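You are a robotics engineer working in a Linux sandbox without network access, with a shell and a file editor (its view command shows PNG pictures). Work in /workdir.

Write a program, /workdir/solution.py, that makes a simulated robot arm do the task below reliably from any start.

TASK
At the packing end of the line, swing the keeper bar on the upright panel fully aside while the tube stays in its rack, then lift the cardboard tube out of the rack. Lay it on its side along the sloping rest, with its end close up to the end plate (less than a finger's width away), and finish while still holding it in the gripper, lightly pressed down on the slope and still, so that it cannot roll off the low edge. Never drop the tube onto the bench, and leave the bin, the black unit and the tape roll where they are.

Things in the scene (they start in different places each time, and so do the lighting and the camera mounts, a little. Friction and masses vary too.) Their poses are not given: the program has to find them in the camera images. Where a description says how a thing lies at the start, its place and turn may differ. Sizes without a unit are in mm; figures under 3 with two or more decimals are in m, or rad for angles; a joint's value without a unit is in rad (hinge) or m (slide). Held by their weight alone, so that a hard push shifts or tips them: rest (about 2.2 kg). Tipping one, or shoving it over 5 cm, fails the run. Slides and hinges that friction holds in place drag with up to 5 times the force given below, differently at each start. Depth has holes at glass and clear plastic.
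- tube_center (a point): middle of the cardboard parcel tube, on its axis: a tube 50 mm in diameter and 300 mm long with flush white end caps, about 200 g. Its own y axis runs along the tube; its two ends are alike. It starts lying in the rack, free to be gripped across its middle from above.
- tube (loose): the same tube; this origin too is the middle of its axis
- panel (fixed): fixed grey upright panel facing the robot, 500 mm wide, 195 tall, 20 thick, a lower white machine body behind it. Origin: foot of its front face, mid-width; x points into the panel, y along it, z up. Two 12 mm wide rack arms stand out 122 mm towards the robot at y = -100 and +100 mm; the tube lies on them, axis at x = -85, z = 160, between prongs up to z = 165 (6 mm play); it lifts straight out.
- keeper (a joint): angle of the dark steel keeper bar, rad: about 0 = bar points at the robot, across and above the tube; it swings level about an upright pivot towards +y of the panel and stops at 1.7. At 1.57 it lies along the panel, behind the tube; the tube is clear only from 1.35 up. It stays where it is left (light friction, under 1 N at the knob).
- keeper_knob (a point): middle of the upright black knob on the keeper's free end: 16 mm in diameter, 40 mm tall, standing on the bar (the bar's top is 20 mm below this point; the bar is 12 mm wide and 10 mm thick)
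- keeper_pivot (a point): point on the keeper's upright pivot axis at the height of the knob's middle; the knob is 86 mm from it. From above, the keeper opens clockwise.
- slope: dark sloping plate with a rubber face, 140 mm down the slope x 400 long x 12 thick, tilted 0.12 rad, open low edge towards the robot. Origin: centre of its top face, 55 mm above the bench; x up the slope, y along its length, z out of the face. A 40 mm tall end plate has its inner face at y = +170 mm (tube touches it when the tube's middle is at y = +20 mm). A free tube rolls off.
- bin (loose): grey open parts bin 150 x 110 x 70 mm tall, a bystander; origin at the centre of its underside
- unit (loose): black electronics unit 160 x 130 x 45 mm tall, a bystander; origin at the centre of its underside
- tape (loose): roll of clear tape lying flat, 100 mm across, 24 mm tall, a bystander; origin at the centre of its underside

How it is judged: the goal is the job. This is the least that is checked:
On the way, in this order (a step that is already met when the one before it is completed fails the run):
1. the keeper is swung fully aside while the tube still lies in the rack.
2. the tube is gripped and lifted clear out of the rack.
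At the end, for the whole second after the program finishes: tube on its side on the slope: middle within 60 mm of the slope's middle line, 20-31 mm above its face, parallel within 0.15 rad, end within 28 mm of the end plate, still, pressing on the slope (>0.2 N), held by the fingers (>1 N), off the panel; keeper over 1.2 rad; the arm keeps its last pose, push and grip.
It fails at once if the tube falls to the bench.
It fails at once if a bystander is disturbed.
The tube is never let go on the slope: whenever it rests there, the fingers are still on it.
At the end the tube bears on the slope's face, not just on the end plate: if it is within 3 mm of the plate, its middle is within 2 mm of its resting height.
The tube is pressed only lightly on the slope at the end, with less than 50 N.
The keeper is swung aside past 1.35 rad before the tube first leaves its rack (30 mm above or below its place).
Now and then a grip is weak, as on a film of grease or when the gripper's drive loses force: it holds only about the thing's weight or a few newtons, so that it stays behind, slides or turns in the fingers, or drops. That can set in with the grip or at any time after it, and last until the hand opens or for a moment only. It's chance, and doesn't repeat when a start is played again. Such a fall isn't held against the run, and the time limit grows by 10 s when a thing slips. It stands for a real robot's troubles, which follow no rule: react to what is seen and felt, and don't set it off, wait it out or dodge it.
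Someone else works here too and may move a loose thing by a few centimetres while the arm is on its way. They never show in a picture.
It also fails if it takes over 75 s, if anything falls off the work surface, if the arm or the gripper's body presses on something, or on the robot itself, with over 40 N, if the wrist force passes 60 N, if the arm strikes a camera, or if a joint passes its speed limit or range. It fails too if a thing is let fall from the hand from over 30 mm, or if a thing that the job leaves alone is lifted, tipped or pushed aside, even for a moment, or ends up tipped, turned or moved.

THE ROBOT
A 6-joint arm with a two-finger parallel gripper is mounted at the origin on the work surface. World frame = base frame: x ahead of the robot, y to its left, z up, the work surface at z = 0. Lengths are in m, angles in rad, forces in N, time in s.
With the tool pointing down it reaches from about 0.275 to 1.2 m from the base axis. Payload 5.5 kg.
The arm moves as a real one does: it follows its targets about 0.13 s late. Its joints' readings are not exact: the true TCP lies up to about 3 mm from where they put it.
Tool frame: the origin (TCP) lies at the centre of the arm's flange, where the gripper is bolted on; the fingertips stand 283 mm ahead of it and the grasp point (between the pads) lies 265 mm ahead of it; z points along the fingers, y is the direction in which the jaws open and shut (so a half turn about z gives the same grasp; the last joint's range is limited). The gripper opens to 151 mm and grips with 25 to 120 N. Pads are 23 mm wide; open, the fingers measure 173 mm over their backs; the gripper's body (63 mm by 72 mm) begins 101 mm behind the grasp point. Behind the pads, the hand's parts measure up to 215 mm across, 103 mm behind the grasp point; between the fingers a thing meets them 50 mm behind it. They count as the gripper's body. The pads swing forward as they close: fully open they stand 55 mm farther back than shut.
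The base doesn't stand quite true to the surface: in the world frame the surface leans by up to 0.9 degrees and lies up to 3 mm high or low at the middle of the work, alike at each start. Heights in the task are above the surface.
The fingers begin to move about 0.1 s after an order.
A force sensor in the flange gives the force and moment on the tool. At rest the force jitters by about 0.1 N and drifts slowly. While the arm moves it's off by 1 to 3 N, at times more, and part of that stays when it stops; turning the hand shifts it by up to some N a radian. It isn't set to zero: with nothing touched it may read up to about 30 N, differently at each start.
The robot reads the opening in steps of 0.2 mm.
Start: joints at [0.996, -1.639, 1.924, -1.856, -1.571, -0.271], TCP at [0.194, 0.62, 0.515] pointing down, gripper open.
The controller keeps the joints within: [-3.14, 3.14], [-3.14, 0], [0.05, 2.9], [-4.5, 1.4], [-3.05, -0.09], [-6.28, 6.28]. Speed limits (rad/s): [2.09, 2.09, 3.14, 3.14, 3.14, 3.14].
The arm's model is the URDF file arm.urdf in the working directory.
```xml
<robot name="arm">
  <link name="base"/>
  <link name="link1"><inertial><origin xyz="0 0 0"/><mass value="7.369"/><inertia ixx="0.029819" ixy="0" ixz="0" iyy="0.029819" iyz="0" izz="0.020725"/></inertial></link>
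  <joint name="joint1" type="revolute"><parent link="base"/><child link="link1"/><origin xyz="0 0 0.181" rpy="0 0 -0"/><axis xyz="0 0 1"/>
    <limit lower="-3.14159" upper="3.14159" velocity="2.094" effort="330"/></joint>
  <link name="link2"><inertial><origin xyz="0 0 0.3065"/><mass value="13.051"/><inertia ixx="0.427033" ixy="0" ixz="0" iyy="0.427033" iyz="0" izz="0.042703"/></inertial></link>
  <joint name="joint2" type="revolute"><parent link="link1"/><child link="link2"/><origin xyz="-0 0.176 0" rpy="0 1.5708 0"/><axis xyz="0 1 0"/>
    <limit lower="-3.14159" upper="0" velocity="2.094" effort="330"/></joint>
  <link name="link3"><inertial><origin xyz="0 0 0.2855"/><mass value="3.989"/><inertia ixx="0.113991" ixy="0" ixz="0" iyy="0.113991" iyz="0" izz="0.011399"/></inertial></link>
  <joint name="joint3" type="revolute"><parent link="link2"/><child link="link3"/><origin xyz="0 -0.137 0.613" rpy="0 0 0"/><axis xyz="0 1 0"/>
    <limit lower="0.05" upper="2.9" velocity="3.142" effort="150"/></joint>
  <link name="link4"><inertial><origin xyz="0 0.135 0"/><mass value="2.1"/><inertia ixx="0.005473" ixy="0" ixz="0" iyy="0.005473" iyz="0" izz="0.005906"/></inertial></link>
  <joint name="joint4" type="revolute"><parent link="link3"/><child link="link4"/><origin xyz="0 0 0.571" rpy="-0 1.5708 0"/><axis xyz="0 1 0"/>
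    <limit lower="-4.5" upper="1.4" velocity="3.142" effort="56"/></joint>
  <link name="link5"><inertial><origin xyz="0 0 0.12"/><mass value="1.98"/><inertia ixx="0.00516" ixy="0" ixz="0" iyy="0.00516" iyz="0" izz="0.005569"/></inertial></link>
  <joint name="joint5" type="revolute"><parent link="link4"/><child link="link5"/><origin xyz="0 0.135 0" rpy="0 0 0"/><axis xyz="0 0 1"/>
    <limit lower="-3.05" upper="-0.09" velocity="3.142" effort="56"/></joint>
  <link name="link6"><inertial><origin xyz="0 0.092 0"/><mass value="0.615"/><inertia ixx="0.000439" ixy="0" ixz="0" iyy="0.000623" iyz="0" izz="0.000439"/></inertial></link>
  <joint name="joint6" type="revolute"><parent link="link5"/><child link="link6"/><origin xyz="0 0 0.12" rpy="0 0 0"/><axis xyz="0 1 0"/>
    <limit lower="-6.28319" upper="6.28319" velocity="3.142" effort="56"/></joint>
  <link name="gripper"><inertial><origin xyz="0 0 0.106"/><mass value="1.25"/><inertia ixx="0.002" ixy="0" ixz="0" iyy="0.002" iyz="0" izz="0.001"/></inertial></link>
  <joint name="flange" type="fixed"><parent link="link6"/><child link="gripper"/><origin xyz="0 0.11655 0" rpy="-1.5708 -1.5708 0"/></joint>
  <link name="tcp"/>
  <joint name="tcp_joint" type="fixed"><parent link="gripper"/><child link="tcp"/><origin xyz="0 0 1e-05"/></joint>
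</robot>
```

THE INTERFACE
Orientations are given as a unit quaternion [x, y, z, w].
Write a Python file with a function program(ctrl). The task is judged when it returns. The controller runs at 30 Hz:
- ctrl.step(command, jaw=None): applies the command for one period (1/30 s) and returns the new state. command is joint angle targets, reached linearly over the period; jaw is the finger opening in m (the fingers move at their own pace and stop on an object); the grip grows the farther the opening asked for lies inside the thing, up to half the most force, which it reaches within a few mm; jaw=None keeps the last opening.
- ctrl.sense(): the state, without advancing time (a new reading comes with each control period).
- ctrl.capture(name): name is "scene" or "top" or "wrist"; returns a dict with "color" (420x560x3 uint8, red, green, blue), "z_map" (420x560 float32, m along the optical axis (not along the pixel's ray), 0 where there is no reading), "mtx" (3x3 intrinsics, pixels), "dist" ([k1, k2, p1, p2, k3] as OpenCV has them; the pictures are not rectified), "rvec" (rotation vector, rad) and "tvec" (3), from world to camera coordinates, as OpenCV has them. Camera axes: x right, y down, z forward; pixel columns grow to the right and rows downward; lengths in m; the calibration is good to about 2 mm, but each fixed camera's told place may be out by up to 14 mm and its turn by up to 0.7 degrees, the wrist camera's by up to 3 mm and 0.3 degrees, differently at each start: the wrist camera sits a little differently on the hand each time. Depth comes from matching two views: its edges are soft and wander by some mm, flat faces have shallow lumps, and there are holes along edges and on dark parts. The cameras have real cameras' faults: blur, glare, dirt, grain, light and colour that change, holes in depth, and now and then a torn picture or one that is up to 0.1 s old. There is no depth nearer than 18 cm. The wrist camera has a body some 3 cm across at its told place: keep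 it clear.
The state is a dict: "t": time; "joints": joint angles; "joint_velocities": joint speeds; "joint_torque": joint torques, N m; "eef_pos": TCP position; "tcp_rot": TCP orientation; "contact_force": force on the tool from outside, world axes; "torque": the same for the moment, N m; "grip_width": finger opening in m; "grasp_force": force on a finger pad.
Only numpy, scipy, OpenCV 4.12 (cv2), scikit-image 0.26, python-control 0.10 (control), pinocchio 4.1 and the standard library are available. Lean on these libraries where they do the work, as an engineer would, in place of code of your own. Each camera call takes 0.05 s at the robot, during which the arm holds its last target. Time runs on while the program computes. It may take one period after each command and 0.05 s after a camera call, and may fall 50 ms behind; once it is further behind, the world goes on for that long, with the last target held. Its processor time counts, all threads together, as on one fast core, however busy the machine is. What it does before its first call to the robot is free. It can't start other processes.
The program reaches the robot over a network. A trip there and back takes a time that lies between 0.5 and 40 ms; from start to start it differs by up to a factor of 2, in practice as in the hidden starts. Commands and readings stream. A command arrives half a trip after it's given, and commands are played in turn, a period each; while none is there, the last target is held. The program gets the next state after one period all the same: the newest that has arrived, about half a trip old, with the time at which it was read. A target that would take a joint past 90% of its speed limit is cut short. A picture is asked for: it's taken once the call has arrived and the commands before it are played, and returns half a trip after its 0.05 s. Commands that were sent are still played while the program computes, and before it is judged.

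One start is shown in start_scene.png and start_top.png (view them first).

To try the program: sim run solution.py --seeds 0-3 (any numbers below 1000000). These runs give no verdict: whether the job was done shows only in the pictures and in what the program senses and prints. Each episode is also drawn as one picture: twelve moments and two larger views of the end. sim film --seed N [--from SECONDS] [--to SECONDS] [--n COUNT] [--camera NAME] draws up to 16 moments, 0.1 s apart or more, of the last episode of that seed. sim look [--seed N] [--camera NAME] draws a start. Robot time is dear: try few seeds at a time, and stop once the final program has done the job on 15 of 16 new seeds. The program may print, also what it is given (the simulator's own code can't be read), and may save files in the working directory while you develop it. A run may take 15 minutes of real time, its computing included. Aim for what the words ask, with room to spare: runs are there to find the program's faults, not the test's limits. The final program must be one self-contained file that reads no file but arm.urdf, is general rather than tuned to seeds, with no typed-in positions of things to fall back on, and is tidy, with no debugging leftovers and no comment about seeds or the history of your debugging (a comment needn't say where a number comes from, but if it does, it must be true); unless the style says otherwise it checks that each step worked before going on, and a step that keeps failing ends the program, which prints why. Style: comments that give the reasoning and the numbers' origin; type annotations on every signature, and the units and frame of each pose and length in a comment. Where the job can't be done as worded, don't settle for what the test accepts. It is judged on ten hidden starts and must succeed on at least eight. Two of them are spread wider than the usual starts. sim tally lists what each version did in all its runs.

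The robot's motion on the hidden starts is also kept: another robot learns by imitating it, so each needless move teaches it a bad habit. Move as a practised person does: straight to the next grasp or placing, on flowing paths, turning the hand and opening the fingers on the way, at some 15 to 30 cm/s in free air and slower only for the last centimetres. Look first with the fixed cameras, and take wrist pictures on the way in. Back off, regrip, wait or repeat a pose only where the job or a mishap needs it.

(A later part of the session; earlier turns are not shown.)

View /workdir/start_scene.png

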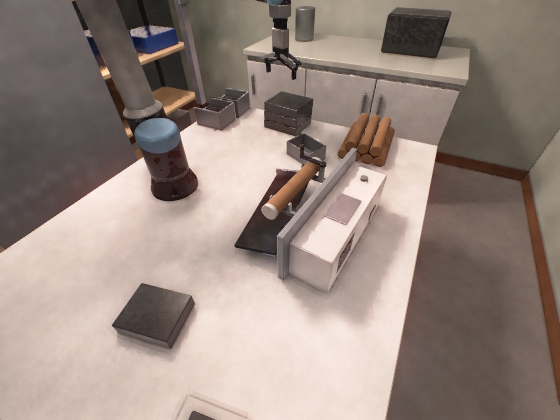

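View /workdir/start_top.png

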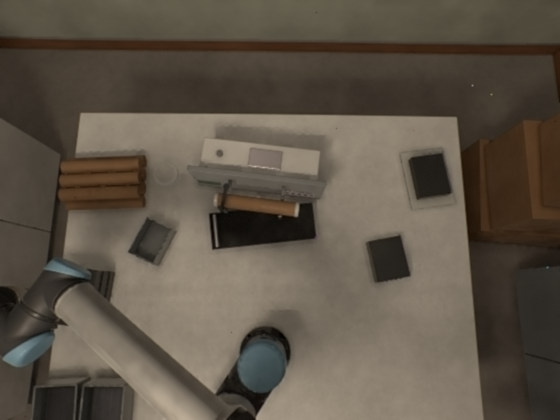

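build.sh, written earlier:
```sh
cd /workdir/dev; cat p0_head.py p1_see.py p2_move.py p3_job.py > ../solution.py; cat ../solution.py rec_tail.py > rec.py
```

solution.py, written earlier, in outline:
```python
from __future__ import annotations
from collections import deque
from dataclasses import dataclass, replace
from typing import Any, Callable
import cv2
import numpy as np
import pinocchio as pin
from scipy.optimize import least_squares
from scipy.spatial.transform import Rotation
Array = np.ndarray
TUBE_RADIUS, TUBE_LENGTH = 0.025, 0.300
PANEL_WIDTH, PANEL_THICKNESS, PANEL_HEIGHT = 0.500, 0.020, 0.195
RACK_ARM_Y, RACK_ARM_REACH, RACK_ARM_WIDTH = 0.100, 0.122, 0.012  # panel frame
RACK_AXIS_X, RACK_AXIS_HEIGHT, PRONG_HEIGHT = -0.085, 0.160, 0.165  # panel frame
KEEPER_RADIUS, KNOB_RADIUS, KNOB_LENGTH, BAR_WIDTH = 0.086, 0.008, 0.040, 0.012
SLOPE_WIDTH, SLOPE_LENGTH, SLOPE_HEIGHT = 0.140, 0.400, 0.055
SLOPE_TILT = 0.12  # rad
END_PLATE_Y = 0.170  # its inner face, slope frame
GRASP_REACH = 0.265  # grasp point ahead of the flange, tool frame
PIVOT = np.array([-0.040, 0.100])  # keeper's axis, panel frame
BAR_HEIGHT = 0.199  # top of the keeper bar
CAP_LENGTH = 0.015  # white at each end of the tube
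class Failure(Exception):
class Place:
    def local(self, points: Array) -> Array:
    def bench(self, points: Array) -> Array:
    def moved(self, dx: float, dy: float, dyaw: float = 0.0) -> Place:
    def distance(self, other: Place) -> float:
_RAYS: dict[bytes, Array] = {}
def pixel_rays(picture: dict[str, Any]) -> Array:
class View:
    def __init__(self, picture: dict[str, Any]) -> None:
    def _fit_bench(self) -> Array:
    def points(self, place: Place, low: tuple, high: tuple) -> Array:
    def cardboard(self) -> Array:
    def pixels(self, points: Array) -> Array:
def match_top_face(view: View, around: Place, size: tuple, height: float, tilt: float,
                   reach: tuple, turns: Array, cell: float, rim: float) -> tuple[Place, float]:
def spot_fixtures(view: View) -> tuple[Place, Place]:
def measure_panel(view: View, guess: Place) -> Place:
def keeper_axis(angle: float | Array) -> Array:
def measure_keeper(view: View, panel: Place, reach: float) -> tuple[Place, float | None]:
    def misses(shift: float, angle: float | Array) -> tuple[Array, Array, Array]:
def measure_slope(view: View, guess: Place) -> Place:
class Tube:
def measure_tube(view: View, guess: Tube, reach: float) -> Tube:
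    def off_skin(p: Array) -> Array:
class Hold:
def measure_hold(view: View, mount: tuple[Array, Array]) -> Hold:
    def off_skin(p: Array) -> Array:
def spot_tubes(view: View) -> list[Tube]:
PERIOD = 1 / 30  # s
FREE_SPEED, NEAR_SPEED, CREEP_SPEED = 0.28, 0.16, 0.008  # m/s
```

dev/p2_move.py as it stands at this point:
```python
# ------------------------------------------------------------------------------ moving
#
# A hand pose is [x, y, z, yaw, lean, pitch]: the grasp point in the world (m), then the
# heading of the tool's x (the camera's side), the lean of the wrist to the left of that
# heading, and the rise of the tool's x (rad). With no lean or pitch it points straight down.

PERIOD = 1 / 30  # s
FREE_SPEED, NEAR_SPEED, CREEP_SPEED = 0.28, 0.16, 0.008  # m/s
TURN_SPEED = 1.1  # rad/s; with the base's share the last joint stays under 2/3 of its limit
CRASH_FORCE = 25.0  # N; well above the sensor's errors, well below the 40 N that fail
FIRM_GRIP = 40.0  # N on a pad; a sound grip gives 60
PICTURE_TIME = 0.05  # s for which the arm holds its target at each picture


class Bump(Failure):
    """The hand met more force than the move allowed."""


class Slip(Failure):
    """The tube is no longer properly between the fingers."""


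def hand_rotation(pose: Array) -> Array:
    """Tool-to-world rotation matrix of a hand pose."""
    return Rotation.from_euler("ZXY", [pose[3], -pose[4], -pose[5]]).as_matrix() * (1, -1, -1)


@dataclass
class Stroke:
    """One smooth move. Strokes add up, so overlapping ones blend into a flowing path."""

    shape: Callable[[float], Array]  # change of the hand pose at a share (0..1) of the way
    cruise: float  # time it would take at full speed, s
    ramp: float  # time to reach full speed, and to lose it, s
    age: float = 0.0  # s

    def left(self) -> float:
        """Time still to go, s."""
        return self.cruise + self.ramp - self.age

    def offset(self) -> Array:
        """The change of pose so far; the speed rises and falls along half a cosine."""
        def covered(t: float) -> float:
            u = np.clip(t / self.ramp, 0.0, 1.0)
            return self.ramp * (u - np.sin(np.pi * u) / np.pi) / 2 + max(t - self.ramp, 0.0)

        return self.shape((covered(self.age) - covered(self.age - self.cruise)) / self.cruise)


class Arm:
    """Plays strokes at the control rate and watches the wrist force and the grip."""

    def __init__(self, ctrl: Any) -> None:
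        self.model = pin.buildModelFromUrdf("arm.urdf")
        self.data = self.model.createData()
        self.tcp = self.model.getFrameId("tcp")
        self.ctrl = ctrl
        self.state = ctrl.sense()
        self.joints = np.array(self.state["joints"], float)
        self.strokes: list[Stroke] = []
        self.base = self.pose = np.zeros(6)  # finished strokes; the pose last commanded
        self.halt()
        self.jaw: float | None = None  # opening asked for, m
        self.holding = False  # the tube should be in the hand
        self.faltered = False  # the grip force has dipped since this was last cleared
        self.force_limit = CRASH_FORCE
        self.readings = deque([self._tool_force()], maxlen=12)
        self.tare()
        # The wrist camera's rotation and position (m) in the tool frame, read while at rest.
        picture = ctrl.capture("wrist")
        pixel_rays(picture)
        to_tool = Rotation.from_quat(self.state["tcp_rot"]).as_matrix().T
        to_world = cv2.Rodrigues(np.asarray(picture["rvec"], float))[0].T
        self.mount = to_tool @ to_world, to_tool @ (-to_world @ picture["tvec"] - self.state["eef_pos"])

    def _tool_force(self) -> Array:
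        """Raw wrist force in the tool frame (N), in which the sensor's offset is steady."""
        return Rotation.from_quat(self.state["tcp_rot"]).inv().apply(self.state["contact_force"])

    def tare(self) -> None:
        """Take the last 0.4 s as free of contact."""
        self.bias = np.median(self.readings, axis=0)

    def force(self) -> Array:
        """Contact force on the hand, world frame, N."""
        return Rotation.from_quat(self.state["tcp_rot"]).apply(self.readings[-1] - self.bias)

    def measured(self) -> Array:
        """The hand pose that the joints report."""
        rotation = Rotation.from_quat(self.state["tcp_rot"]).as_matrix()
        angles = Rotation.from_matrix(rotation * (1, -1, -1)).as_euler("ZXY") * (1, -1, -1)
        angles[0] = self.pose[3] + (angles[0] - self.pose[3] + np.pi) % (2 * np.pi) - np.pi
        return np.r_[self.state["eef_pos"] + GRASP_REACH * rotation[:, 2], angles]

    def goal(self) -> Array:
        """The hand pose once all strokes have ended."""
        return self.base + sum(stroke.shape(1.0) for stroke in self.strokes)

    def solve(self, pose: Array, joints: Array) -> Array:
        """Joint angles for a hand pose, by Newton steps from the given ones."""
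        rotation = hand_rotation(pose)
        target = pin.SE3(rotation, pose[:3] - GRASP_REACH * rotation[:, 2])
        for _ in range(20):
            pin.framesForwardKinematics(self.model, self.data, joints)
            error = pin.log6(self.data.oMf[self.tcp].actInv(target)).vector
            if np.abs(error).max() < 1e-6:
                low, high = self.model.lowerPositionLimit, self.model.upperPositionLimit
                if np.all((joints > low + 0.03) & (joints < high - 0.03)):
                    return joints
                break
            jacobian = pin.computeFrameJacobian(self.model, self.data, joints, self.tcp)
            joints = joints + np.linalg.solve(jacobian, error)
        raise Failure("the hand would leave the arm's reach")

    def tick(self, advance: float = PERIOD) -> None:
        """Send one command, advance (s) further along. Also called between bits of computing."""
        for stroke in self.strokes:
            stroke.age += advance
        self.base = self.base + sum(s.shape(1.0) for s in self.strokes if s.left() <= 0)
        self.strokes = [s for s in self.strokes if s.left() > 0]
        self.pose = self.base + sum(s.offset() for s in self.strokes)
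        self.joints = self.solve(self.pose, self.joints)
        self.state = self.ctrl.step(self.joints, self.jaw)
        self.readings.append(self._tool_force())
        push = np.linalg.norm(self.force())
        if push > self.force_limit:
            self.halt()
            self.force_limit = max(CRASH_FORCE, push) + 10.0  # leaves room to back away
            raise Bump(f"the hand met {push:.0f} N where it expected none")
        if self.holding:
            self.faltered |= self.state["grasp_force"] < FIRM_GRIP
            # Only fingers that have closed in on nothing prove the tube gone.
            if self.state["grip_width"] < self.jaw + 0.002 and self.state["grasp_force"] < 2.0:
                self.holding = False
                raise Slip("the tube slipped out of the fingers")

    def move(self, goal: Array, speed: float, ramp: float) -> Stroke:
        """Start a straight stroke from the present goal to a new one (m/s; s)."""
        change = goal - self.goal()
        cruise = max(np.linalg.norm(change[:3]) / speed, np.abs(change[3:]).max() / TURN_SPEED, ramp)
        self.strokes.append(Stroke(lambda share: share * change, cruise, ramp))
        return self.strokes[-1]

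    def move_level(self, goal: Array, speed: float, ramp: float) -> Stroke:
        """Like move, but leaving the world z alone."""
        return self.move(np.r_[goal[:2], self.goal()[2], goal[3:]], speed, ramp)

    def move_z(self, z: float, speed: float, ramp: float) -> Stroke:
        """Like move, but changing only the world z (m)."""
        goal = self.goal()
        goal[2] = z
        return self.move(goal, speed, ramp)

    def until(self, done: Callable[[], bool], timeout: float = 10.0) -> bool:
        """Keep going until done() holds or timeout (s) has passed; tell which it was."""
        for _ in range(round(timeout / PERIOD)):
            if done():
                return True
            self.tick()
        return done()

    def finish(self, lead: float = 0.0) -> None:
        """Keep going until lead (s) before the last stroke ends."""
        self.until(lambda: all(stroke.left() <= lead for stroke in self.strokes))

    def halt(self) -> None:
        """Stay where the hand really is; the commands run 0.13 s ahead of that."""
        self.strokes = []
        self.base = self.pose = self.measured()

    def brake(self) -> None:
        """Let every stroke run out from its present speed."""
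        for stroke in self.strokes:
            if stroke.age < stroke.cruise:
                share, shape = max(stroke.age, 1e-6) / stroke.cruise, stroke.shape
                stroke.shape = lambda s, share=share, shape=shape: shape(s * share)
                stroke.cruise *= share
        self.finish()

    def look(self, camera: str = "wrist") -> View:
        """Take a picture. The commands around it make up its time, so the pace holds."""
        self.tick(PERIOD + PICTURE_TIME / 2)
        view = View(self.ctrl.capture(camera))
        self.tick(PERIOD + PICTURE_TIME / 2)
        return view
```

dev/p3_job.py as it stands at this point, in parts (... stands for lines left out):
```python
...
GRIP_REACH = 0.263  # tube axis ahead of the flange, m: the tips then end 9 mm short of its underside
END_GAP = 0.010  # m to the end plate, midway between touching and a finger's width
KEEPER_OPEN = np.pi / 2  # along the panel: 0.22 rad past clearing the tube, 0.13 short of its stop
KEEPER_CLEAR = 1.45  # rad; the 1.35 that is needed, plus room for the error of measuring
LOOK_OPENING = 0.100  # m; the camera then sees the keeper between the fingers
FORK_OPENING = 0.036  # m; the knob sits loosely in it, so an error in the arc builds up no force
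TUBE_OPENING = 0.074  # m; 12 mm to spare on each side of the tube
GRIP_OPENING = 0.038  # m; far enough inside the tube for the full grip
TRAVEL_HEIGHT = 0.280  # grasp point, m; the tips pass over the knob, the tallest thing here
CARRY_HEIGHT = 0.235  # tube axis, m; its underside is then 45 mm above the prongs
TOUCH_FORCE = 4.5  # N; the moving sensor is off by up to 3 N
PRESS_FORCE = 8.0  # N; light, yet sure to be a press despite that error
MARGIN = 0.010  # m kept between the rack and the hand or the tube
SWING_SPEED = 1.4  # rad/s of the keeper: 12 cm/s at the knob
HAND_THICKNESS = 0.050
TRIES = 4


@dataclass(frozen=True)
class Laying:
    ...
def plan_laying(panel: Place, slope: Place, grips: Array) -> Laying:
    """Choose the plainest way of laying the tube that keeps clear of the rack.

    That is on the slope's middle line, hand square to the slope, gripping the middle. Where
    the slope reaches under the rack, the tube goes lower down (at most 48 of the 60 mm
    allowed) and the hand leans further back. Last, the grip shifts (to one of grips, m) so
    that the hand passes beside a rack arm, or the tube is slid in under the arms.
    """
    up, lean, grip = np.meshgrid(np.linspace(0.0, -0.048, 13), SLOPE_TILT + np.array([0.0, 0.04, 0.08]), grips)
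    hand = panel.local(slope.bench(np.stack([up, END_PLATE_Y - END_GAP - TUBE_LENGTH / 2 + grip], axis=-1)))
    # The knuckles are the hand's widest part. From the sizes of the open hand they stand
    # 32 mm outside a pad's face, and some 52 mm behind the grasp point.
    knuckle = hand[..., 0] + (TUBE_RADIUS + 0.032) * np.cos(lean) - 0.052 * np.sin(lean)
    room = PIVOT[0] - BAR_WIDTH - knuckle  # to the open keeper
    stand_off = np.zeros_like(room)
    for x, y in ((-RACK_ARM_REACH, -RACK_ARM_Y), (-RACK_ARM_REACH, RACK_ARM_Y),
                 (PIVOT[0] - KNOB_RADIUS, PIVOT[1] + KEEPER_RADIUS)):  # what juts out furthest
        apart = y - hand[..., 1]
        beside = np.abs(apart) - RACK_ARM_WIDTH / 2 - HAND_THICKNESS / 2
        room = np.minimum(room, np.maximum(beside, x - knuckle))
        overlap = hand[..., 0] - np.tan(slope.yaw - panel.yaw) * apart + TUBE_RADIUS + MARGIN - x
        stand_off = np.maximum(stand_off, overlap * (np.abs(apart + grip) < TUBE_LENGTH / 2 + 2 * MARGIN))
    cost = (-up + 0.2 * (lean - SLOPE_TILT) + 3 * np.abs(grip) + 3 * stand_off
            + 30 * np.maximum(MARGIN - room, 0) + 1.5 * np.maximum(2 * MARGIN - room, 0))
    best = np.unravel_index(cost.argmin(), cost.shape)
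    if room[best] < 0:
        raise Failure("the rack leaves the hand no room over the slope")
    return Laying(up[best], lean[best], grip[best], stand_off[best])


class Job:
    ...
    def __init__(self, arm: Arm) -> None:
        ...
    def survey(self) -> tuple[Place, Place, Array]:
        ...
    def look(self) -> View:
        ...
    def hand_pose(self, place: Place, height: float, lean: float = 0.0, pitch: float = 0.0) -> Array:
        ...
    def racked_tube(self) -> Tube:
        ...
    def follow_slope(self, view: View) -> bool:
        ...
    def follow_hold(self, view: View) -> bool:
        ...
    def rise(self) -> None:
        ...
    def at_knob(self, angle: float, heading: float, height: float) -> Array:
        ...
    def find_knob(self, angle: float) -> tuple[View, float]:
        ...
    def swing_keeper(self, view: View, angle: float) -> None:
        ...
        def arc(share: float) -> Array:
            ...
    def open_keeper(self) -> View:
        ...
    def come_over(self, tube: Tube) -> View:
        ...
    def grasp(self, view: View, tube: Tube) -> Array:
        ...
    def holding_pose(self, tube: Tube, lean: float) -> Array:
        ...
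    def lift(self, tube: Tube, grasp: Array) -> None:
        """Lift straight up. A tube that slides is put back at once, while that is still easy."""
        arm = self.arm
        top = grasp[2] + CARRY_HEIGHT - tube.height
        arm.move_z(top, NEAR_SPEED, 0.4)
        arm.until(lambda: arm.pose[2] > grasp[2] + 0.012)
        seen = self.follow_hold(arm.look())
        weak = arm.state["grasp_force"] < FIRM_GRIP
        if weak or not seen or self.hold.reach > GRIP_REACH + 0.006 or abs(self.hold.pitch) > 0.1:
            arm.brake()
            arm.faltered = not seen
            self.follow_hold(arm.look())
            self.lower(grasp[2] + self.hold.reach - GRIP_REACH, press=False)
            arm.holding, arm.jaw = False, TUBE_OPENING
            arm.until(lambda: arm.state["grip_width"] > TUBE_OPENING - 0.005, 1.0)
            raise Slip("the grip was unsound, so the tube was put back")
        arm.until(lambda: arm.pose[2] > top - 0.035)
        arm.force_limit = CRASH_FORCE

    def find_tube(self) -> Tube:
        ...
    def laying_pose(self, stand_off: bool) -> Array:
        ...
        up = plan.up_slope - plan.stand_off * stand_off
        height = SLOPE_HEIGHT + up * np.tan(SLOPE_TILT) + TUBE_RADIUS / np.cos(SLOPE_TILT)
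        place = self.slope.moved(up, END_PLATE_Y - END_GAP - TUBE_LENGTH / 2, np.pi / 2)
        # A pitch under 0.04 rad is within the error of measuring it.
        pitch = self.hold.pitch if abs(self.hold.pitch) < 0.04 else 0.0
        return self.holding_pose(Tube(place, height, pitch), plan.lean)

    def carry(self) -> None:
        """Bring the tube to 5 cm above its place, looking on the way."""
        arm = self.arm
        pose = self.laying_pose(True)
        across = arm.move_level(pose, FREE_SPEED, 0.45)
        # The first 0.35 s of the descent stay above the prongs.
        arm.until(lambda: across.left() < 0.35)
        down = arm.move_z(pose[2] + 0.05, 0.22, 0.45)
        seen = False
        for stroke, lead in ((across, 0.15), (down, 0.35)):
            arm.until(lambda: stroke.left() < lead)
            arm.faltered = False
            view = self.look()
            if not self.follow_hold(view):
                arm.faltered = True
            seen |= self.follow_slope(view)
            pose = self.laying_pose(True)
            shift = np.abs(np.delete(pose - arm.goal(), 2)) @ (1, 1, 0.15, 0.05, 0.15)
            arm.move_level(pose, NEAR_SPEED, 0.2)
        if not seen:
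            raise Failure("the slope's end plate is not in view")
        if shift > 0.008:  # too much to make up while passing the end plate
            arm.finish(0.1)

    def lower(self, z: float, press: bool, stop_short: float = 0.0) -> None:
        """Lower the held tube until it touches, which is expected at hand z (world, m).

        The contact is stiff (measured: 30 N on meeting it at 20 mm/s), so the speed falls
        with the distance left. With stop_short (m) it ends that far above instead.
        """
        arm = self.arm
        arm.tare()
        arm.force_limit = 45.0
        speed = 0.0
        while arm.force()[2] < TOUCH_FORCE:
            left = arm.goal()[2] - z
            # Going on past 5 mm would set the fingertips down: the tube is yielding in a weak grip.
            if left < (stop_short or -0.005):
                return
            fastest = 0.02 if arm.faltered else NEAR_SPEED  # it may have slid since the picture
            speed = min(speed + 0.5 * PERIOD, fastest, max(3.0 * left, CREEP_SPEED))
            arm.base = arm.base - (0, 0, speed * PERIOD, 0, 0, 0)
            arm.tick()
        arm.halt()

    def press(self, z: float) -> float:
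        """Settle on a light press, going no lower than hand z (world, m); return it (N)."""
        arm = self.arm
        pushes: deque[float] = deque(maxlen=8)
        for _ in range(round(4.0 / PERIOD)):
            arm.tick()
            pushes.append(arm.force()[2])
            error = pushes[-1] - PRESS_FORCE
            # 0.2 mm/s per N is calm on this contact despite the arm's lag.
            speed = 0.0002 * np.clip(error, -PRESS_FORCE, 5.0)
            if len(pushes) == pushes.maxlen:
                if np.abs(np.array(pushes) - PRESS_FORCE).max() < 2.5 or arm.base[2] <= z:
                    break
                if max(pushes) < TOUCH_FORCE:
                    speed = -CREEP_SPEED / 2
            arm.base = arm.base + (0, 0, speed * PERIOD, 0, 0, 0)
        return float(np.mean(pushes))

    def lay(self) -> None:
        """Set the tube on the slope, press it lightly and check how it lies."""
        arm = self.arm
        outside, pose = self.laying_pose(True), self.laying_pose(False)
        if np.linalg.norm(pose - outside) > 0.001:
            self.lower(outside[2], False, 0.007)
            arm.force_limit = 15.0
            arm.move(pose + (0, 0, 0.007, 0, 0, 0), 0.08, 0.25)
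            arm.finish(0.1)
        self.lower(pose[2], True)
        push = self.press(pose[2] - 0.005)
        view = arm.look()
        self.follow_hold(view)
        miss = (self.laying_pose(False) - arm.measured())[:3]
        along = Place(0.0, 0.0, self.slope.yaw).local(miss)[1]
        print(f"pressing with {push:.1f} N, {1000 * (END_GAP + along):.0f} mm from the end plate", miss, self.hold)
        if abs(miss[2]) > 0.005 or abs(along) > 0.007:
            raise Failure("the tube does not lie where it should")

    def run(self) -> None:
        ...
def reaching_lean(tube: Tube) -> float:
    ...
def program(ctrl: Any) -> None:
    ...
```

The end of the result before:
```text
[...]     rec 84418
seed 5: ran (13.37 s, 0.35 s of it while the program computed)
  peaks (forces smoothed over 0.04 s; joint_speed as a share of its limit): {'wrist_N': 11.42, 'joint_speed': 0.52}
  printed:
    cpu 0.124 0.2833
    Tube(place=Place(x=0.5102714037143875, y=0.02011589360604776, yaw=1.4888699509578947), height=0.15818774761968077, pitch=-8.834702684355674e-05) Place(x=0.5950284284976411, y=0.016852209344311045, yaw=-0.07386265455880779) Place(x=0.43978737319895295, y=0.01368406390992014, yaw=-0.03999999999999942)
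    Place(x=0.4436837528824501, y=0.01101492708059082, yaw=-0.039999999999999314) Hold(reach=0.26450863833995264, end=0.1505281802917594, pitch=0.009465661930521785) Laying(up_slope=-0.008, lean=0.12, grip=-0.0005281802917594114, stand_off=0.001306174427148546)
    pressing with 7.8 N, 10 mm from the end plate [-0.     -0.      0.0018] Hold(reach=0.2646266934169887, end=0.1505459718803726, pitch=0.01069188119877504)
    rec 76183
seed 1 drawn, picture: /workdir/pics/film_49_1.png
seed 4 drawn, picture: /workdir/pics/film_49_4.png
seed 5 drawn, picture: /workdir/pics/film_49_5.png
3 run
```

```bash
cd /workdir/dev; python3 show.py 76183; python3 - <<'E'
import pickle,cv2,numpy as np
ims=[]
for k in (76183,84418):
    log,pics=pickle.load(open(f'../data/r{k}.pkl','rb'));im=pics[-1][2]['color'][...,::-1]
    ims.append((255*(cv2.resize(im[:330,230:],None,fx=3,fy=3,interpolation=cv2.INTER_CUBIC)/255)**.6).astype('u1'))
cv2.imwrite('../x.png',np.hstack(ims))
E
```

View /workdir/v.png

View /workdir/x.png

View /workdir/pics/film_49_5.png

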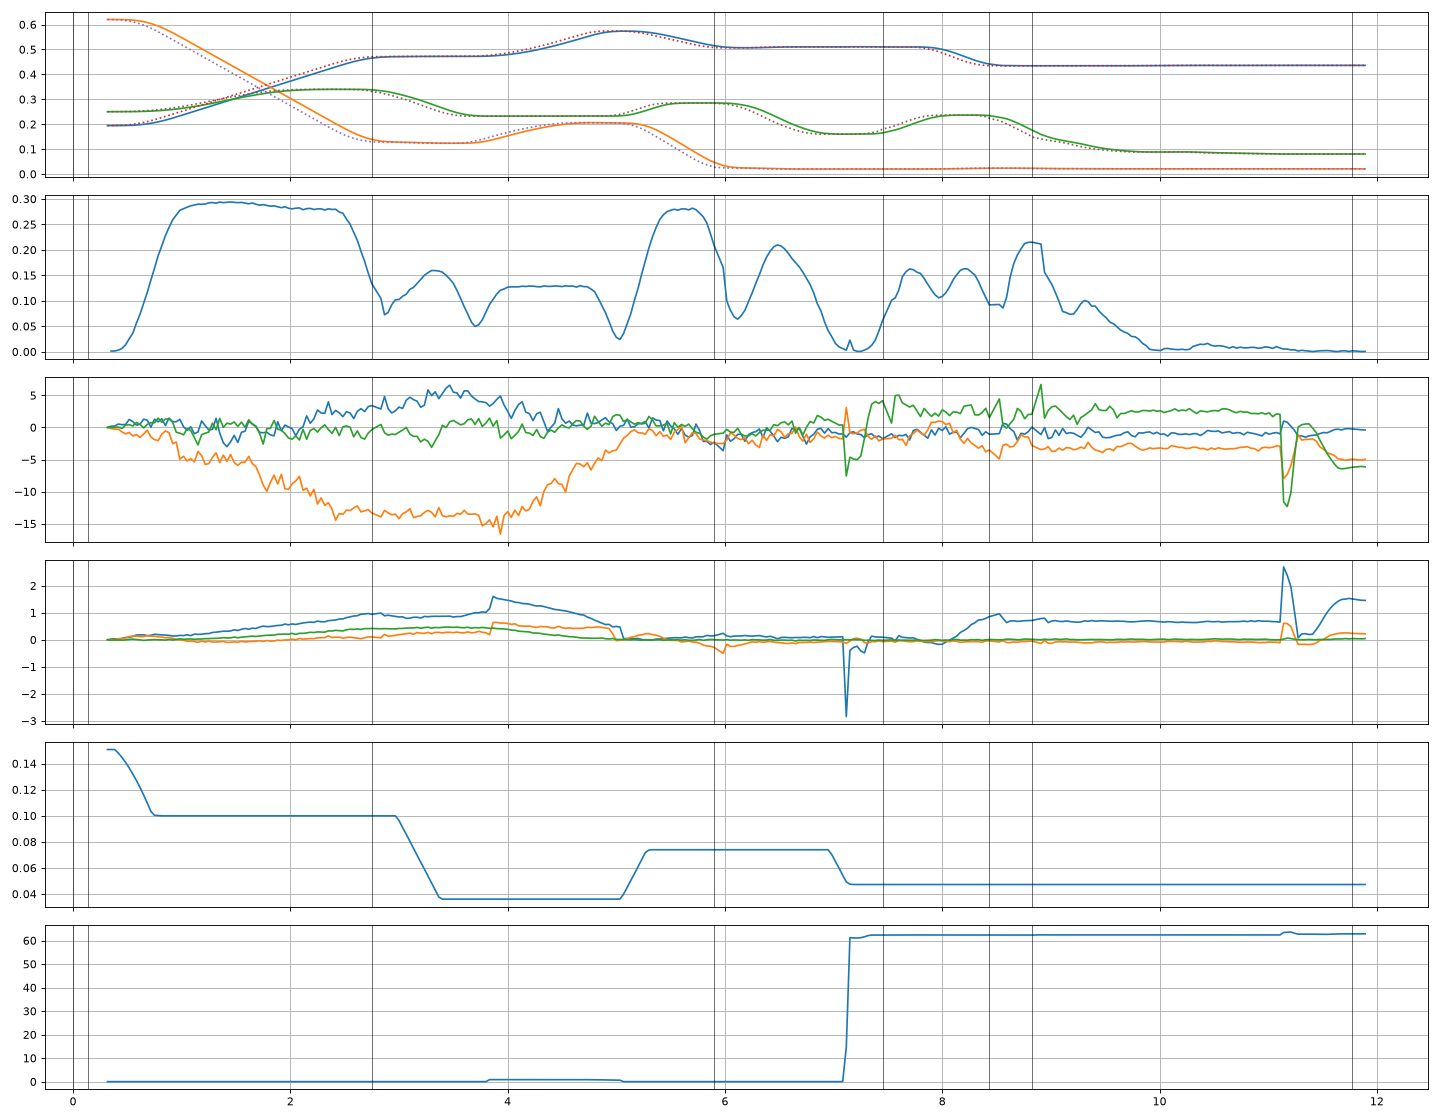

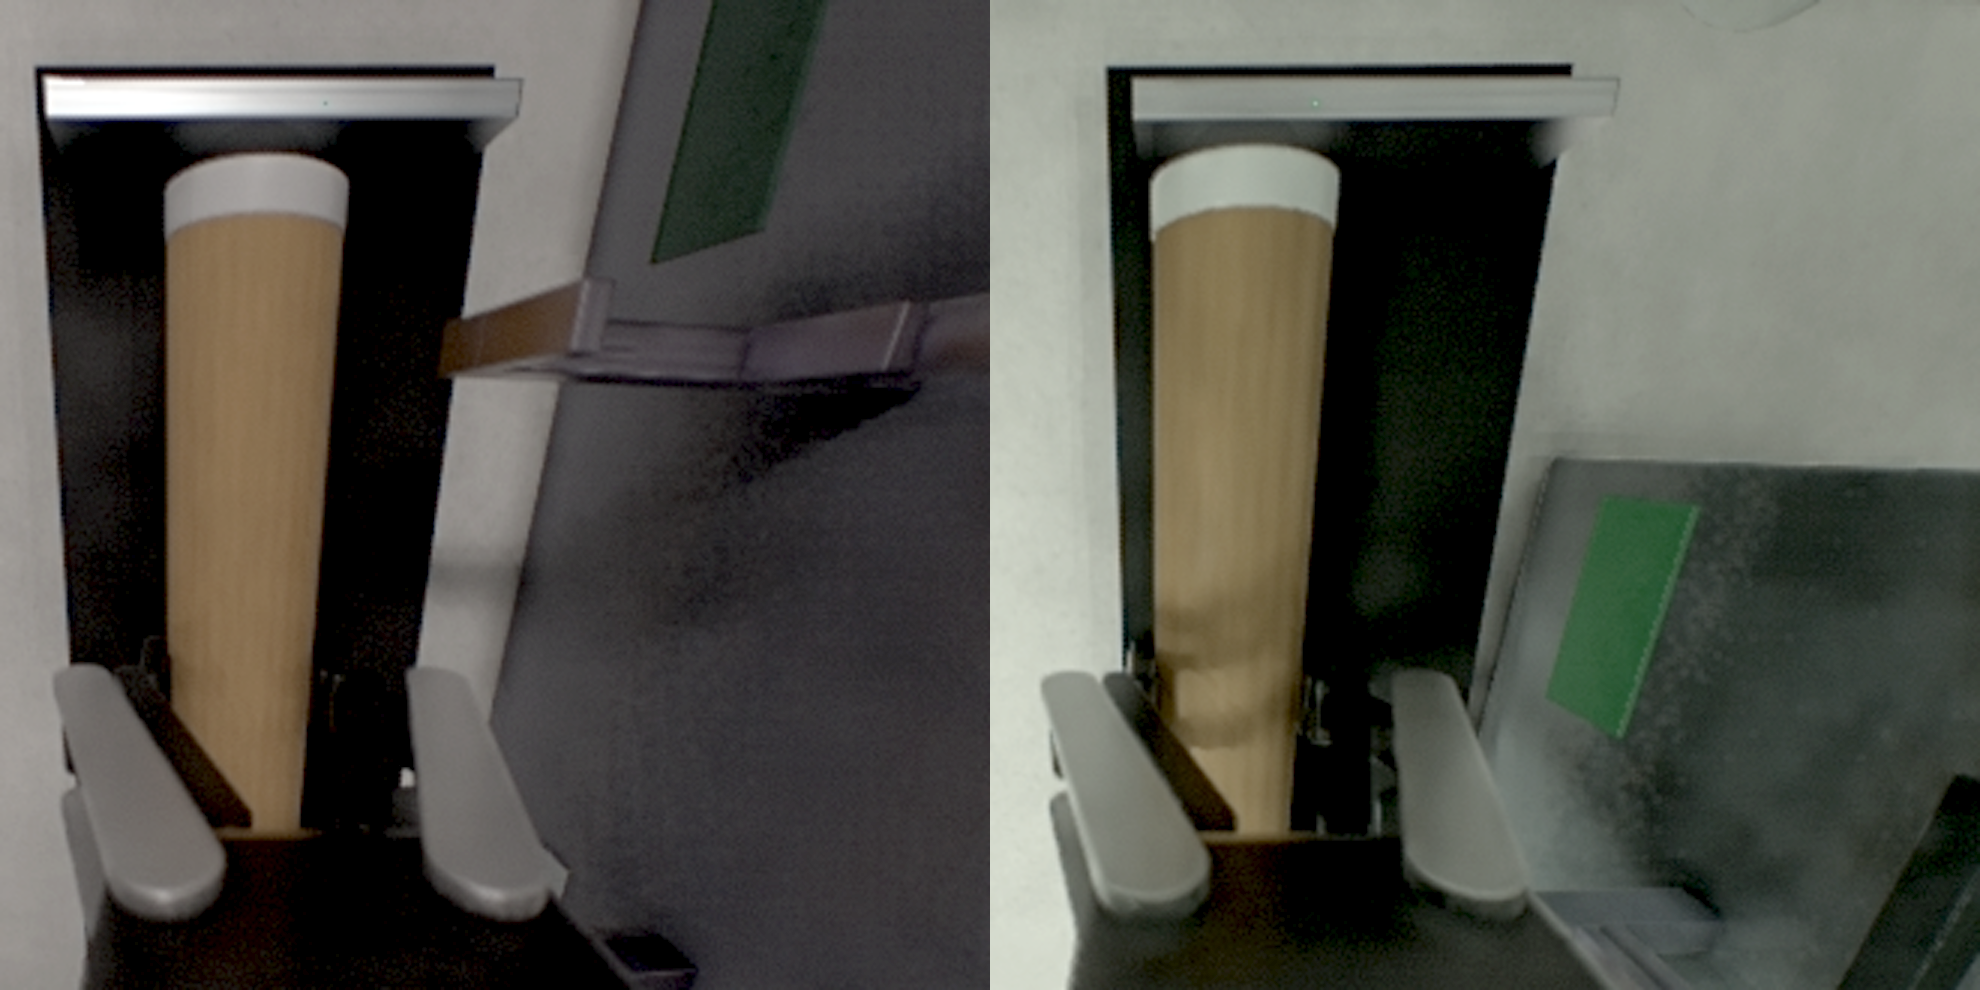

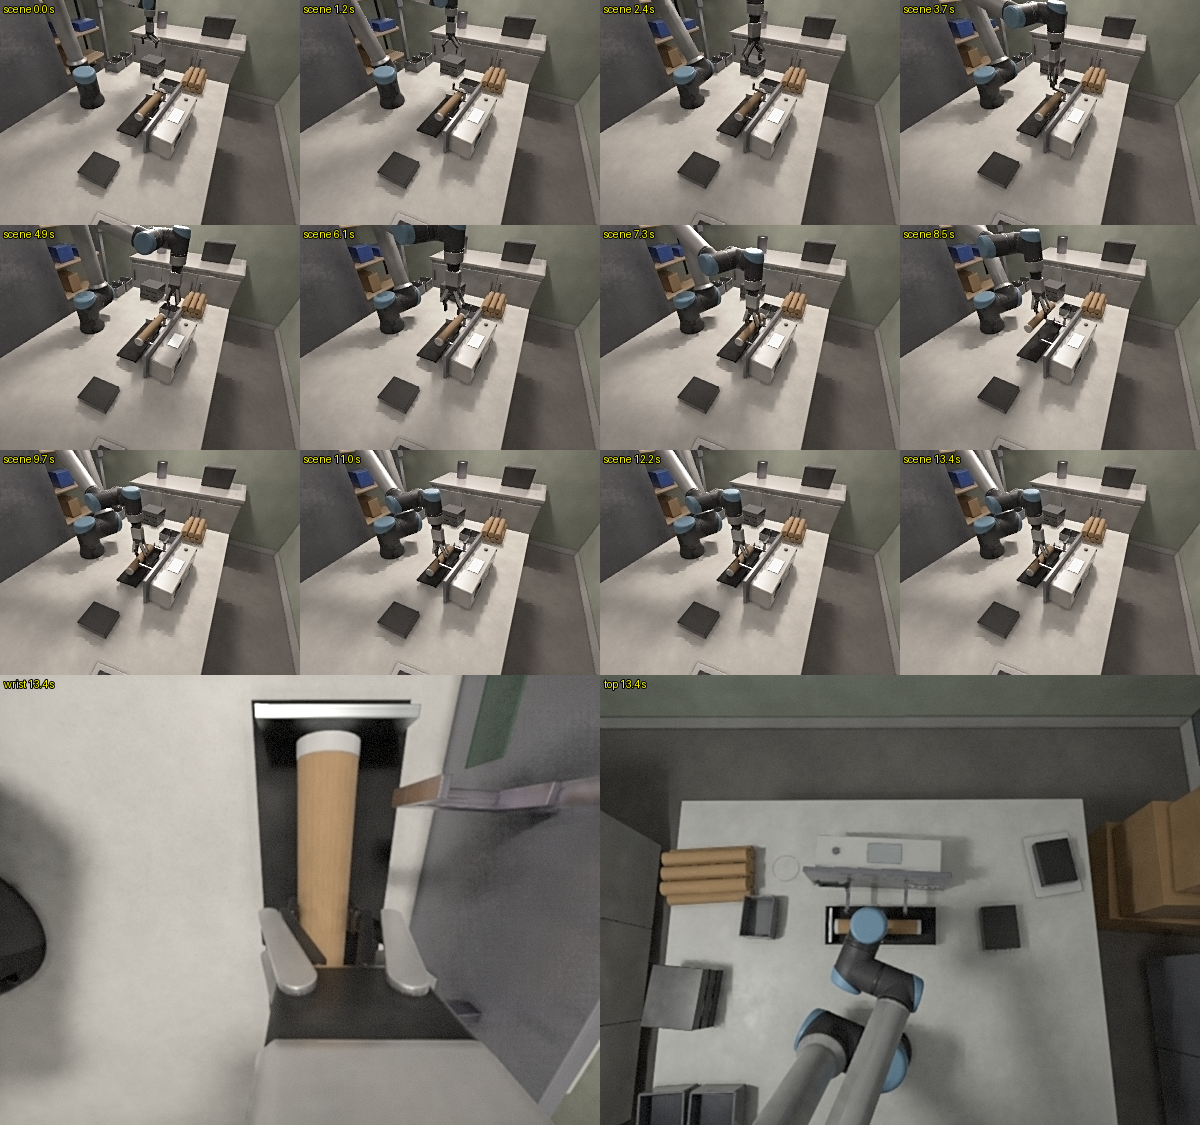

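```bash
cd /workdir/dev; cat > t5.py <<'E'
import sys,os;os.chdir('/workdir');sys.path.insert(0,'/workdir')
from solution import *
import pickle,glob
np.set_printoptions(suppress=True,precision=3,legacy='1.25')
for f in glob.glob('data/r*'):
    log,pics=pickle.load(open(f,'rb'));t=np.array([s['t'] for *_,s in log])
    R=Rotation.from_quat([s['tcp_rot'] for *_,s in log]);F=np.array([s['contact_force'] for *_,s in log]);T=R.inv().apply(F)
    print(f)
    for tt in (0.4,1.5,2.2,3.3,6.5):
        m=abs(t-tt)<.15;i=np.where(m)[0][0];x=R[i].as_matrix()[:,0];print('  yaw %.2f q6 %.2f'%(np.arctan2(x[1],x[0])%6.283,log[i][0][5]),F[m].mean(0),T[m].mean(0))
log,pics=pickle.load(open('data/r76183.pkl','rb'));v=View(pics[-1][2]);p=Place(0.59503,0.01685,-0.07386)
for h in (.165,.135,.125,.120,.115): print(h,(v.pixels(p.bench([-.122,.094,h]))-(230,0))*3)
E
python3 t5.py
```

```text
data/r85714.pkl
  yaw 1.27 q6 -0.27 [ 0.157 -3.478 -1.677] [-3.274  1.181  1.677]
  yaw 1.80 q6 -1.30 [ 3.035  0.602 -2.16 ] [-0.428  3.141  2.16 ]
  yaw 2.35 q6 -2.28 [ 3.913  4.179 -1.925] [-0.33   5.703  1.926]
  yaw 3.11 q6 -3.47 [ 0.8    6.018 -1.293] [-0.797  6.026  1.293]
  yaw 1.66 q6 -2.15 [ 2.338 -2.37  -0.836] [-2.57   2.115  0.837]
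data/r76183.pkl
  yaw 1.27 q6 -0.27 [ 0.565 -4.45  -1.106] [-4.08   1.865  1.106]
  yaw 1.82 q6 -1.30 [-0.575 -6.373 -1.624] [-5.706 -2.845  1.623]
  yaw 2.45 q6 -2.37 [-1.948 -8.477 -0.405] [-2.877 -8.118  0.404]
  yaw 3.03 q6 -3.18 [ -1.019 -11.108   0.512] [  0.254 -11.138  -0.512]
  yaw 1.49 q6 -1.80 [ 0.754 -5.73  -1.357] [-5.652  1.206  1.358]
data/r70371.pkl
  yaw 1.27 q6 -0.27 [ 1.624  4.981 -7.353] [5.243 0.102 7.352]
  yaw 1.76 q6 -1.28 [-3.609  4.956 -7.422] [ 5.779 -2.15   7.422]
  yaw 2.20 q6 -2.15 [-7.466  2.108 -6.58 ] [ 6.485 -4.212  6.578]
  yaw 2.87 q6 -3.25 [-9.058 -5.031 -6.924] [ 7.574 -7.069  6.924]
  yaw 1.44 q6 -1.76 [-0.124  4.416 -7.051] [ 4.362 -0.712  7.05 ]
data/r6900.pkl
  yaw 1.27 q6 -0.27 [1.809 0.376 0.509] [ 0.898  1.615 -0.509]
  yaw 1.72 q6 -1.19 [0.859 0.109 0.202] [-0.053  0.86  -0.202]
  yaw 2.18 q6 -2.07 [-0.042  1.135  0.284] [ 0.851  0.655 -0.284]
  yaw 2.91 q6 -3.34 [-0.949 -1.016 -0.069] [ 0.803 -1.15   0.069]
  yaw 1.57 q6 -1.81 [ 1.968  2.226 -0.139] [2.221 1.974 0.139]
data/r84418.pkl
  yaw 1.27 q6 -0.28 [-5.866  0.599 -1.6  ] [-1.13  -5.78   1.601]
  yaw 1.81 q6 -1.34 [-2.28  -2.537 -2.723] [-1.547 -3.041  2.723]
  yaw 2.33 q6 -2.29 [-0.851 -1.643 -0.872] [-0.469 -1.811  0.872]
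  yaw 2.92 q6 -3.17 [ 2.761 -1.686 -0.664] [-3.077 -1.001  0.665]
  yaw 1.45 q6 -1.89 [-4.552 -1.119 -1.159] [-1.652 -4.387  1.158]
0.165 [579.26  334.737]
0.135 [479.805 357.388]
0.125 [455.162 363.001]
0.12 [443.99  365.545]
0.115 [433.492 367.936]
```

```bash
cd /workdir/dev; python3 - <<'E'
s=open('p2_move.py').read()
s=s.replace('''        self.pose = self.base + sum(s.offset() for s in self.strokes)
        self.joints''','''        self._sink(advance)
        before, self.pose = self.pose, self.base + sum(s.offset() for s in self.strokes)
        self.joints''')
s=s.replace('''        push = np.linalg.norm(self.force())
''','''        # Turning the hand shifts the sensor's offset (measured: up to 8 N/rad); follow that.
        drift = 10.0 * np.abs(self.pose[3:] - before[3:]).sum()
        self.bias = self.bias + np.clip(self.readings[-1] - self.bias, -drift, drift)
        push = np.linalg.norm(self.force())
''')
s=s.replace('''    def tick(self''','''    def _sink(self, advance: float) -> None:
        """Come down on the floor, if one is set, more slowly the nearer it is.

        The contact is stiff (measured: 30 N on meeting it at 20 mm/s), so it is met at a
        creep. After a faltering grip the tube may hang 2 cm lower than it was last seen.
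        """
        wanted = 0.0
        if self.floor is not None:
            left = max(self.base[2] - self.floor - 0.02 * self.faltered, 0.0)
            wanted = np.clip(3.0 * left + 15.0 * left**2, CREEP_SPEED * (1 + self.faltered), 0.22)
        self.sink_speed += np.clip(wanted - self.sink_speed, -1.5 * advance, 0.6 * advance)
        self.base = self.base - (0, 0, self.sink_speed * advance, 0, 0, 0)

    def tick(self''')
s=s.replace('''        self.strokes = []
        self.base = self.pose = self.measured()''','''        self.strokes, self.floor, self.sink_speed = [], None, 0.0
        self.base = self.pose = self.measured()''')
s=s.replace('''        self.base = self.pose = np.zeros(6)''','''        self.floor: float | None = None  # hand z (world, m) at which the tube should touch down
        self.sink_speed = 0.0  # m/s
        self.base = self.pose = np.zeros(6)''')
s=s.replace('''                stroke.cruise *= share
        self.finish()''','''                stroke.cruise *= share
        self.floor = None
        self.until(lambda: not self.strokes and self.sink_speed == 0.0)''')
open('p2_move.py','w').write(s)
s=open('p3_job.py').read()
i=s.index("    def carry(self");j=s.index("    def press(self")
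s=s[:i]+'''    def carry(self) -> None:
        """Bring the tube over its place and start it down, looking twice on the way."""
        arm = self.arm
        pose = self.laying_pose(True)
        across = arm.move_level(pose, FREE_SPEED, 0.45)
        arm.until(lambda: across.left() < 0.3 and arm.pose[2] > arm.goal()[2] - 0.015)
        arm.floor = pose[2]  # the first 0.3 s of the descent stay above the prongs
        seen = False
        for due in (lambda: across.left() < 0.15, lambda: arm.pose[2] < pose[2] + 0.065):
            arm.until(due)
            arm.faltered = False
            view = self.look()
            if not self.follow_hold(view):
                arm.faltered = True
            seen |= self.follow_slope(view)
            pose = self.laying_pose(True)
            shift = np.abs(pose - arm.goal()) @ (1, 1, 0, 0.15, 0.05, 0.15)  # at the tube's end, m
            arm.move_level(pose, NEAR_SPEED, 0.2)
            arm.floor = pose[2]
        if not seen:
            raise Failure("the slope's end plate is not in view")
        if shift > 0.010:  # too much to make up while passing the end plate
            arm.floor = None
            arm.finish(0.1)

    def touch_down(self, z: float) -> None:
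        """Lower the held tube until it touches, which is expected at hand z (world, m)."""
        arm = self.arm
        arm.floor = z
        arm.tare()
        arm.force_limit = 45.0
        arm.until(lambda: arm.force()[2] > TOUCH_FORCE or arm.base[2] < z - OVERTRAVEL)
        arm.halt()

'''+s[j:]
s=s.replace("self.lower(grasp[2] + self.hold.reach - GRIP_REACH, press=False)","self.touch_down(grasp[2] + self.hold.reach - GRIP_REACH)")
s=s.replace('''            self.lower(outside[2], False, 0.007)
            arm.force_limit = 15.0
''','''            # The tube's top then passes 13 mm under the arms, whose underside is 120 mm high.
            arm.floor = outside[2]
            arm.until(lambda: arm.base[2] < outside[2] + 0.010)
            arm.floor = None
            arm.tare()
            arm.force_limit = 15.0
            arm.tick()
''')
s=s.replace("self.lower(pose[2], True)","self.touch_down(pose[2])").replace("self.press(pose[2] - 0.005)","self.press(pose[2] - OVERTRAVEL)")
s=s.replace("MARGIN = 0.010","OVERTRAVEL = 0.005  # m; a tube that yields in a weak grip is not pushed on until the tips land\nMARGIN = 0.010")
s=s.replace("    cost = (-up","    stand_off[stand_off < 0.002] = 0.0  # not worth a move of its own\n    cost = (-up").replace("+ 3 * stand_off\n","+ 3 * stand_off + 0.03 * (stand_off > 0)\n")
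open('p3_job.py','w').write(s)
E
cat > hook.py <<'E'

def HOOK(r,jaw):
    if not r.log: return jaw
    st=r.log[-1][2]
    if not hasattr(r,'tg') and st['grasp_force']>40: r.tg=st['t']
    if hasattr(r,'tg') and T0<st['t']-r.tg<T0+DUR: return 0.056
    return jaw
E
cat >> build.sh <<'E'
mk(){ (cat rec.py hook.py; echo "T0=$2;DUR=$3") > $1.py; }
mk dropA 0.05 0.4; mk dropB 0.65 0.3; mk dropC 1.0 0.3; mk dropD 1.6 0.3
E
sh build.sh; cd ..; for p in A:0 B:1 C:2 D:3; do sim run dev/drop${p%:*}.py --seeds ${p#*:} & done; wait
```

```text
seed 3: ran (13.92 s, 0.08 s of it while the program computed)
  peaks (forces smoothed over 0.04 s; joint_speed as a share of its limit): {'wrist_N': 10.39, 'joint_speed': 0.84}; upsets: ['rest was moved 25 mm at 3.8 s']
  printed:
    cpu 0.12 0.1917
    cpu 0.056 6.425
    Tube(place=Place(x=0.613944563364526, y=-0.15327501172890995, yaw=1.56158289153747), height=0.15958451233561372, pitch=-0.0026094528822731915) Place(x=0.6994728326443191, y=-0.15134873548929728, yaw=-0.0008611740250622246) Place(x=0.47610189688823296, y=-0.05190306286159612, yaw=-0.039999999999999446)
    cpu 0.111 7.975
    the tube slipped out of the fingers; trying again 9.75
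    Tube(place=Place(x=0.1316301235461764, y=-0.014847058398536929, yaw=1.5240815180835754), height=0.025429141699317672, pitch=0.00018533502580296283)
    the hand would leave the arm's reach; trying again 12.6167
    stopped: the hand would leave the arm's reach
    rec 6900
seed 3 drawn, picture: /workdir/pics/film_52_3.png
1 run
seed 1: ran (18.6 s, 0.18 s of it while the program computed)
  peaks (forces smoothed over 0.04 s; joint_speed as a share of its limit): {'wrist_N': 23.98, 'joint_speed': 0.51}
  printed:
    cpu 0.131 0.2333
    Tube(place=Place(x=0.603537566313988, y=-0.12801913904831577, yaw=1.6586856158948162), height=0.1603064761009928, pitch=0.00027403274526757244) Place(x=0.6888772266249524, y=-0.11931669364036059, yaw=0.08996527699320606) Place(x=0.5123872783400446, y=0.06431092643630779, yaw=-0.059999999999999484)
    cpu 0.076 7.8833
    the tube slipped out of the fingers; trying again 8.7167
    cpu 0.153 9.95
    cpu 0.183 9.9833
    cpu 0.072 10.7083
    Tube(place=Place(x=0.6047013002487532, y=-0.09870163472145926, yaw=1.6758845196672183), height=0.16098277761440952, pitch=-0.010011194899071965)
    Tube(place=Place(x=0.5951520883585525, y=-0.10071430952065684, yaw=1.6623282013030463), height=0.16021590269251473, pitch=-0.0007296437732320885) Place(x=0.6888772266249524, y=-0.11931669364036059, yaw=0.08996527699320606) Place(x=0.5123872783400446, y=0.06431092643630779, yaw=-0.059999999999999484)
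    Place(x=0.5044335338266678, y=0.06532099790745734, yaw=-0.059999999999999415) Hold(reach=0.2637850837991625, end=0.15034213900017712, pitch=0.008511692802694707) Laying(up_slope=0.0, lean=0.12, grip=-0.0003421390001771274, stand_off=0.0)
    pressing with 8.0 N, 10 mm from the end plate [ 0.     -0.     -0.0004] Hold(reach=0.26376547983750426, end=0.15032342092781037, pitch=0.009392979645234298)
    rec 85714
seed 1 drawn, picture: /workdir/pics/film_50_1.png
1 run
seed 0: ran (21.72 s, 0.31 s of it while the program computed)
  peaks (forces smoothed over 0.04 s; joint_speed as a share of its limit): {'wrist_N': 16.14, 'joint_speed': 0.51}
  printed:
    cpu 0.111 0.1917
    cpu 0.231 6.4833
    Tube(place=Place(x=0.5835301611931062, y=-0.1246008915342527, yaw=1.4434225949764887), height=0.16000717900571526, pitch=0.0006910551661316395) Place(x=0.6652504203623598, y=-0.15067971936747426, yaw=-0.13314188372978322) Place(x=0.4513352835829795, y=0.009586967037543196, yaw=0.08000000000000065)
    cpu 0.055 8.0333
    the tube slipped out of the fingers; trying again 8.3667
    cpu 0.079 9.0917
    cpu 0.093 9.125
    cpu 0.244 9.4083
    Tube(place=Place(x=0.5856500630970612, y=-0.10383239169541397, yaw=1.4723825494467049), height=0.16295265240541837, pitch=-0.0037674462395482938)
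    cpu 0.063 9.4417
    Tube(place=Place(x=0.5835663781912424, y=-0.12572287818804292, yaw=1.4411880717890073), height=0.16004551657690508, pitch=-0.0008704302579233511) Place(x=0.6652504203623598, y=-0.15067971936747426, yaw=-0.13314188372978322) Place(x=0.4513228496399598, y=0.009742059611918288, yaw=0.08000000000000068)
    cpu 0.111 11.825
    Place(x=0.44745560527509987, y=0.007926070446341521, yaw=0.08000000000000076) Hold(reach=0.263320929718673, end=0.15114389876062295, pitch=-0.0069665919255796505) Laying(up_slope=0.0, lean=0.12, grip=-0.0011438987606229578, stand_off=0.0)
    pressing with 8.2 N, 17 mm from the end plate [-0.0007  0.0073 -0.0004] Hold(reach=0.2632200406050358, end=0.14389797915513097, pitch=-0.00642051049894822)
    the tube does not lie where it should; trying again 15.45
    Place(x=0.4474669298822842, y=0.007784814974989597, yaw=0.08000000000000082) Hold(reach=0.26328135879339987, end=0.15112472331150317, pitch=-0.0065817460849666165) Laying(up_slope=0.0, lean=0.12, grip=-0.0011247233115031785, stand_off=0.0)
    cpu 0.056 20.3583
    pressing with 8.0 N, 17 mm from the end plate [-0.0005  0.0066 -0.0002] Hold(reach=0.26334186820199584, end=0.14453493075575202, pitch=-0.0008433265780860774)
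    rec 70371
seed 0 drawn, picture: /workdir/pics/film_53_0.png
1 run
seed 2: ran (36.01 s, 0.32 s of it while the program computed)
  peaks (forces smoothed over 0.04 s; joint_speed as a share of its limit): {'wrist_N': 39.72, 'joint_speed': 0.5}
  printed:
    cpu 0.12 0.1833
    Tube(place=Place(x=0.6319151572558961, y=-0.055140910754984424, yaw=1.4413620235892233), height=0.15944217865764432, pitch=0.0024548763336704324) Place(x=0.714826603835114, y=-0.0732832701389519, yaw=-0.12102568806061996) Place(x=0.5240465686712855, y=0.0460747649049453, yaw=-0.03999999999999942)
    the tube slipped out of the fingers; trying again 9.025
    cpu 0.289 10.1083
    cpu 0.108 10.1417
    Tube(place=Place(x=0.6309431644169269, y=-0.07412384169569818, yaw=1.5310477769592459), height=0.16252503943385951, pitch=-0.0020004706406296325)
    Tube(place=Place(x=0.6326481253501485, y=-0.055245949733099126, yaw=1.4456327788534287), height=0.15940860609567098, pitch=-0.0003797125070124482) Place(x=0.714826603835114, y=-0.0732832701389519, yaw=-0.12102568806061996) Place(x=0.5239232830857908, y=0.04299426925074927, yaw=-0.03999999999999938)
    the grip was unsound, so the tube was put back; trying again 16.0833
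    Tube(place=Place(x=0.6291006914609681, y=-0.08605984997252648, yaw=1.4622835116530644), height=0.16226109024355811, pitch=-0.0015279105741654302)
    Tube(place=Place(x=0.6343323576933855, y=-0.055450556885057796, yaw=1.4459136692058632), height=0.1591564493882951, pitch=-0.0008641455955648242) Place(x=0.714826603835114, y=-0.0732832701389519, yaw=-0.12102568806061996) Place(x=0.5239009864222963, y=0.04243714998394977, yaw=-0.03999999999999935)
    the grip was unsound, so the tube was put back; trying again 23.075
    Tube(place=Place(x=0.6306298409007725, y=-0.08784134772062901, yaw=1.4493371480076853), height=0.16211527384604088, pitch=0.0031416848812598403)
    Tube(place=Place(x=0.6357919584501007, y=-0.05522666216810831, yaw=1.4463822233673904), height=0.15933921675770507, pitch=-0.0016059848155423777) Place(x=0.714826603835114, y=-0.0732832701389519, yaw=-0.12102568806061996) Place(x=0.5238849230901198, y=0.042035780880148005, yaw=-0.039999999999999314)
    the grip was unsound, so the tube was put back; trying again 30.0667
    Tube(place=Place(x=0.633383383472683, y=-0.0769048365089055, yaw=1.4669036264993287), height=0.16211384774321247, pitch=0.004494859633805241)
    Tube(place=Place(x=0.6370712072255574, y=-0.05618104592683948, yaw=1.444010253044754), height=0.15935924400843507, pitch=0.0011248190454095817) Place(x=0.714826603835114, y=-0.0732832701389519, yaw=-0.12102568806061996) Place(x=0.5238991741266431, y=0.04239186675913817, yaw=-0.03999999999999928)
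    the tube slipped out of the fingers; trying again 33.9417
    stopped: the tube could not be laid on the slope
    rec 97024
seed 2 drawn, picture: /workdir/pics/film_51_2.png
1 run
```

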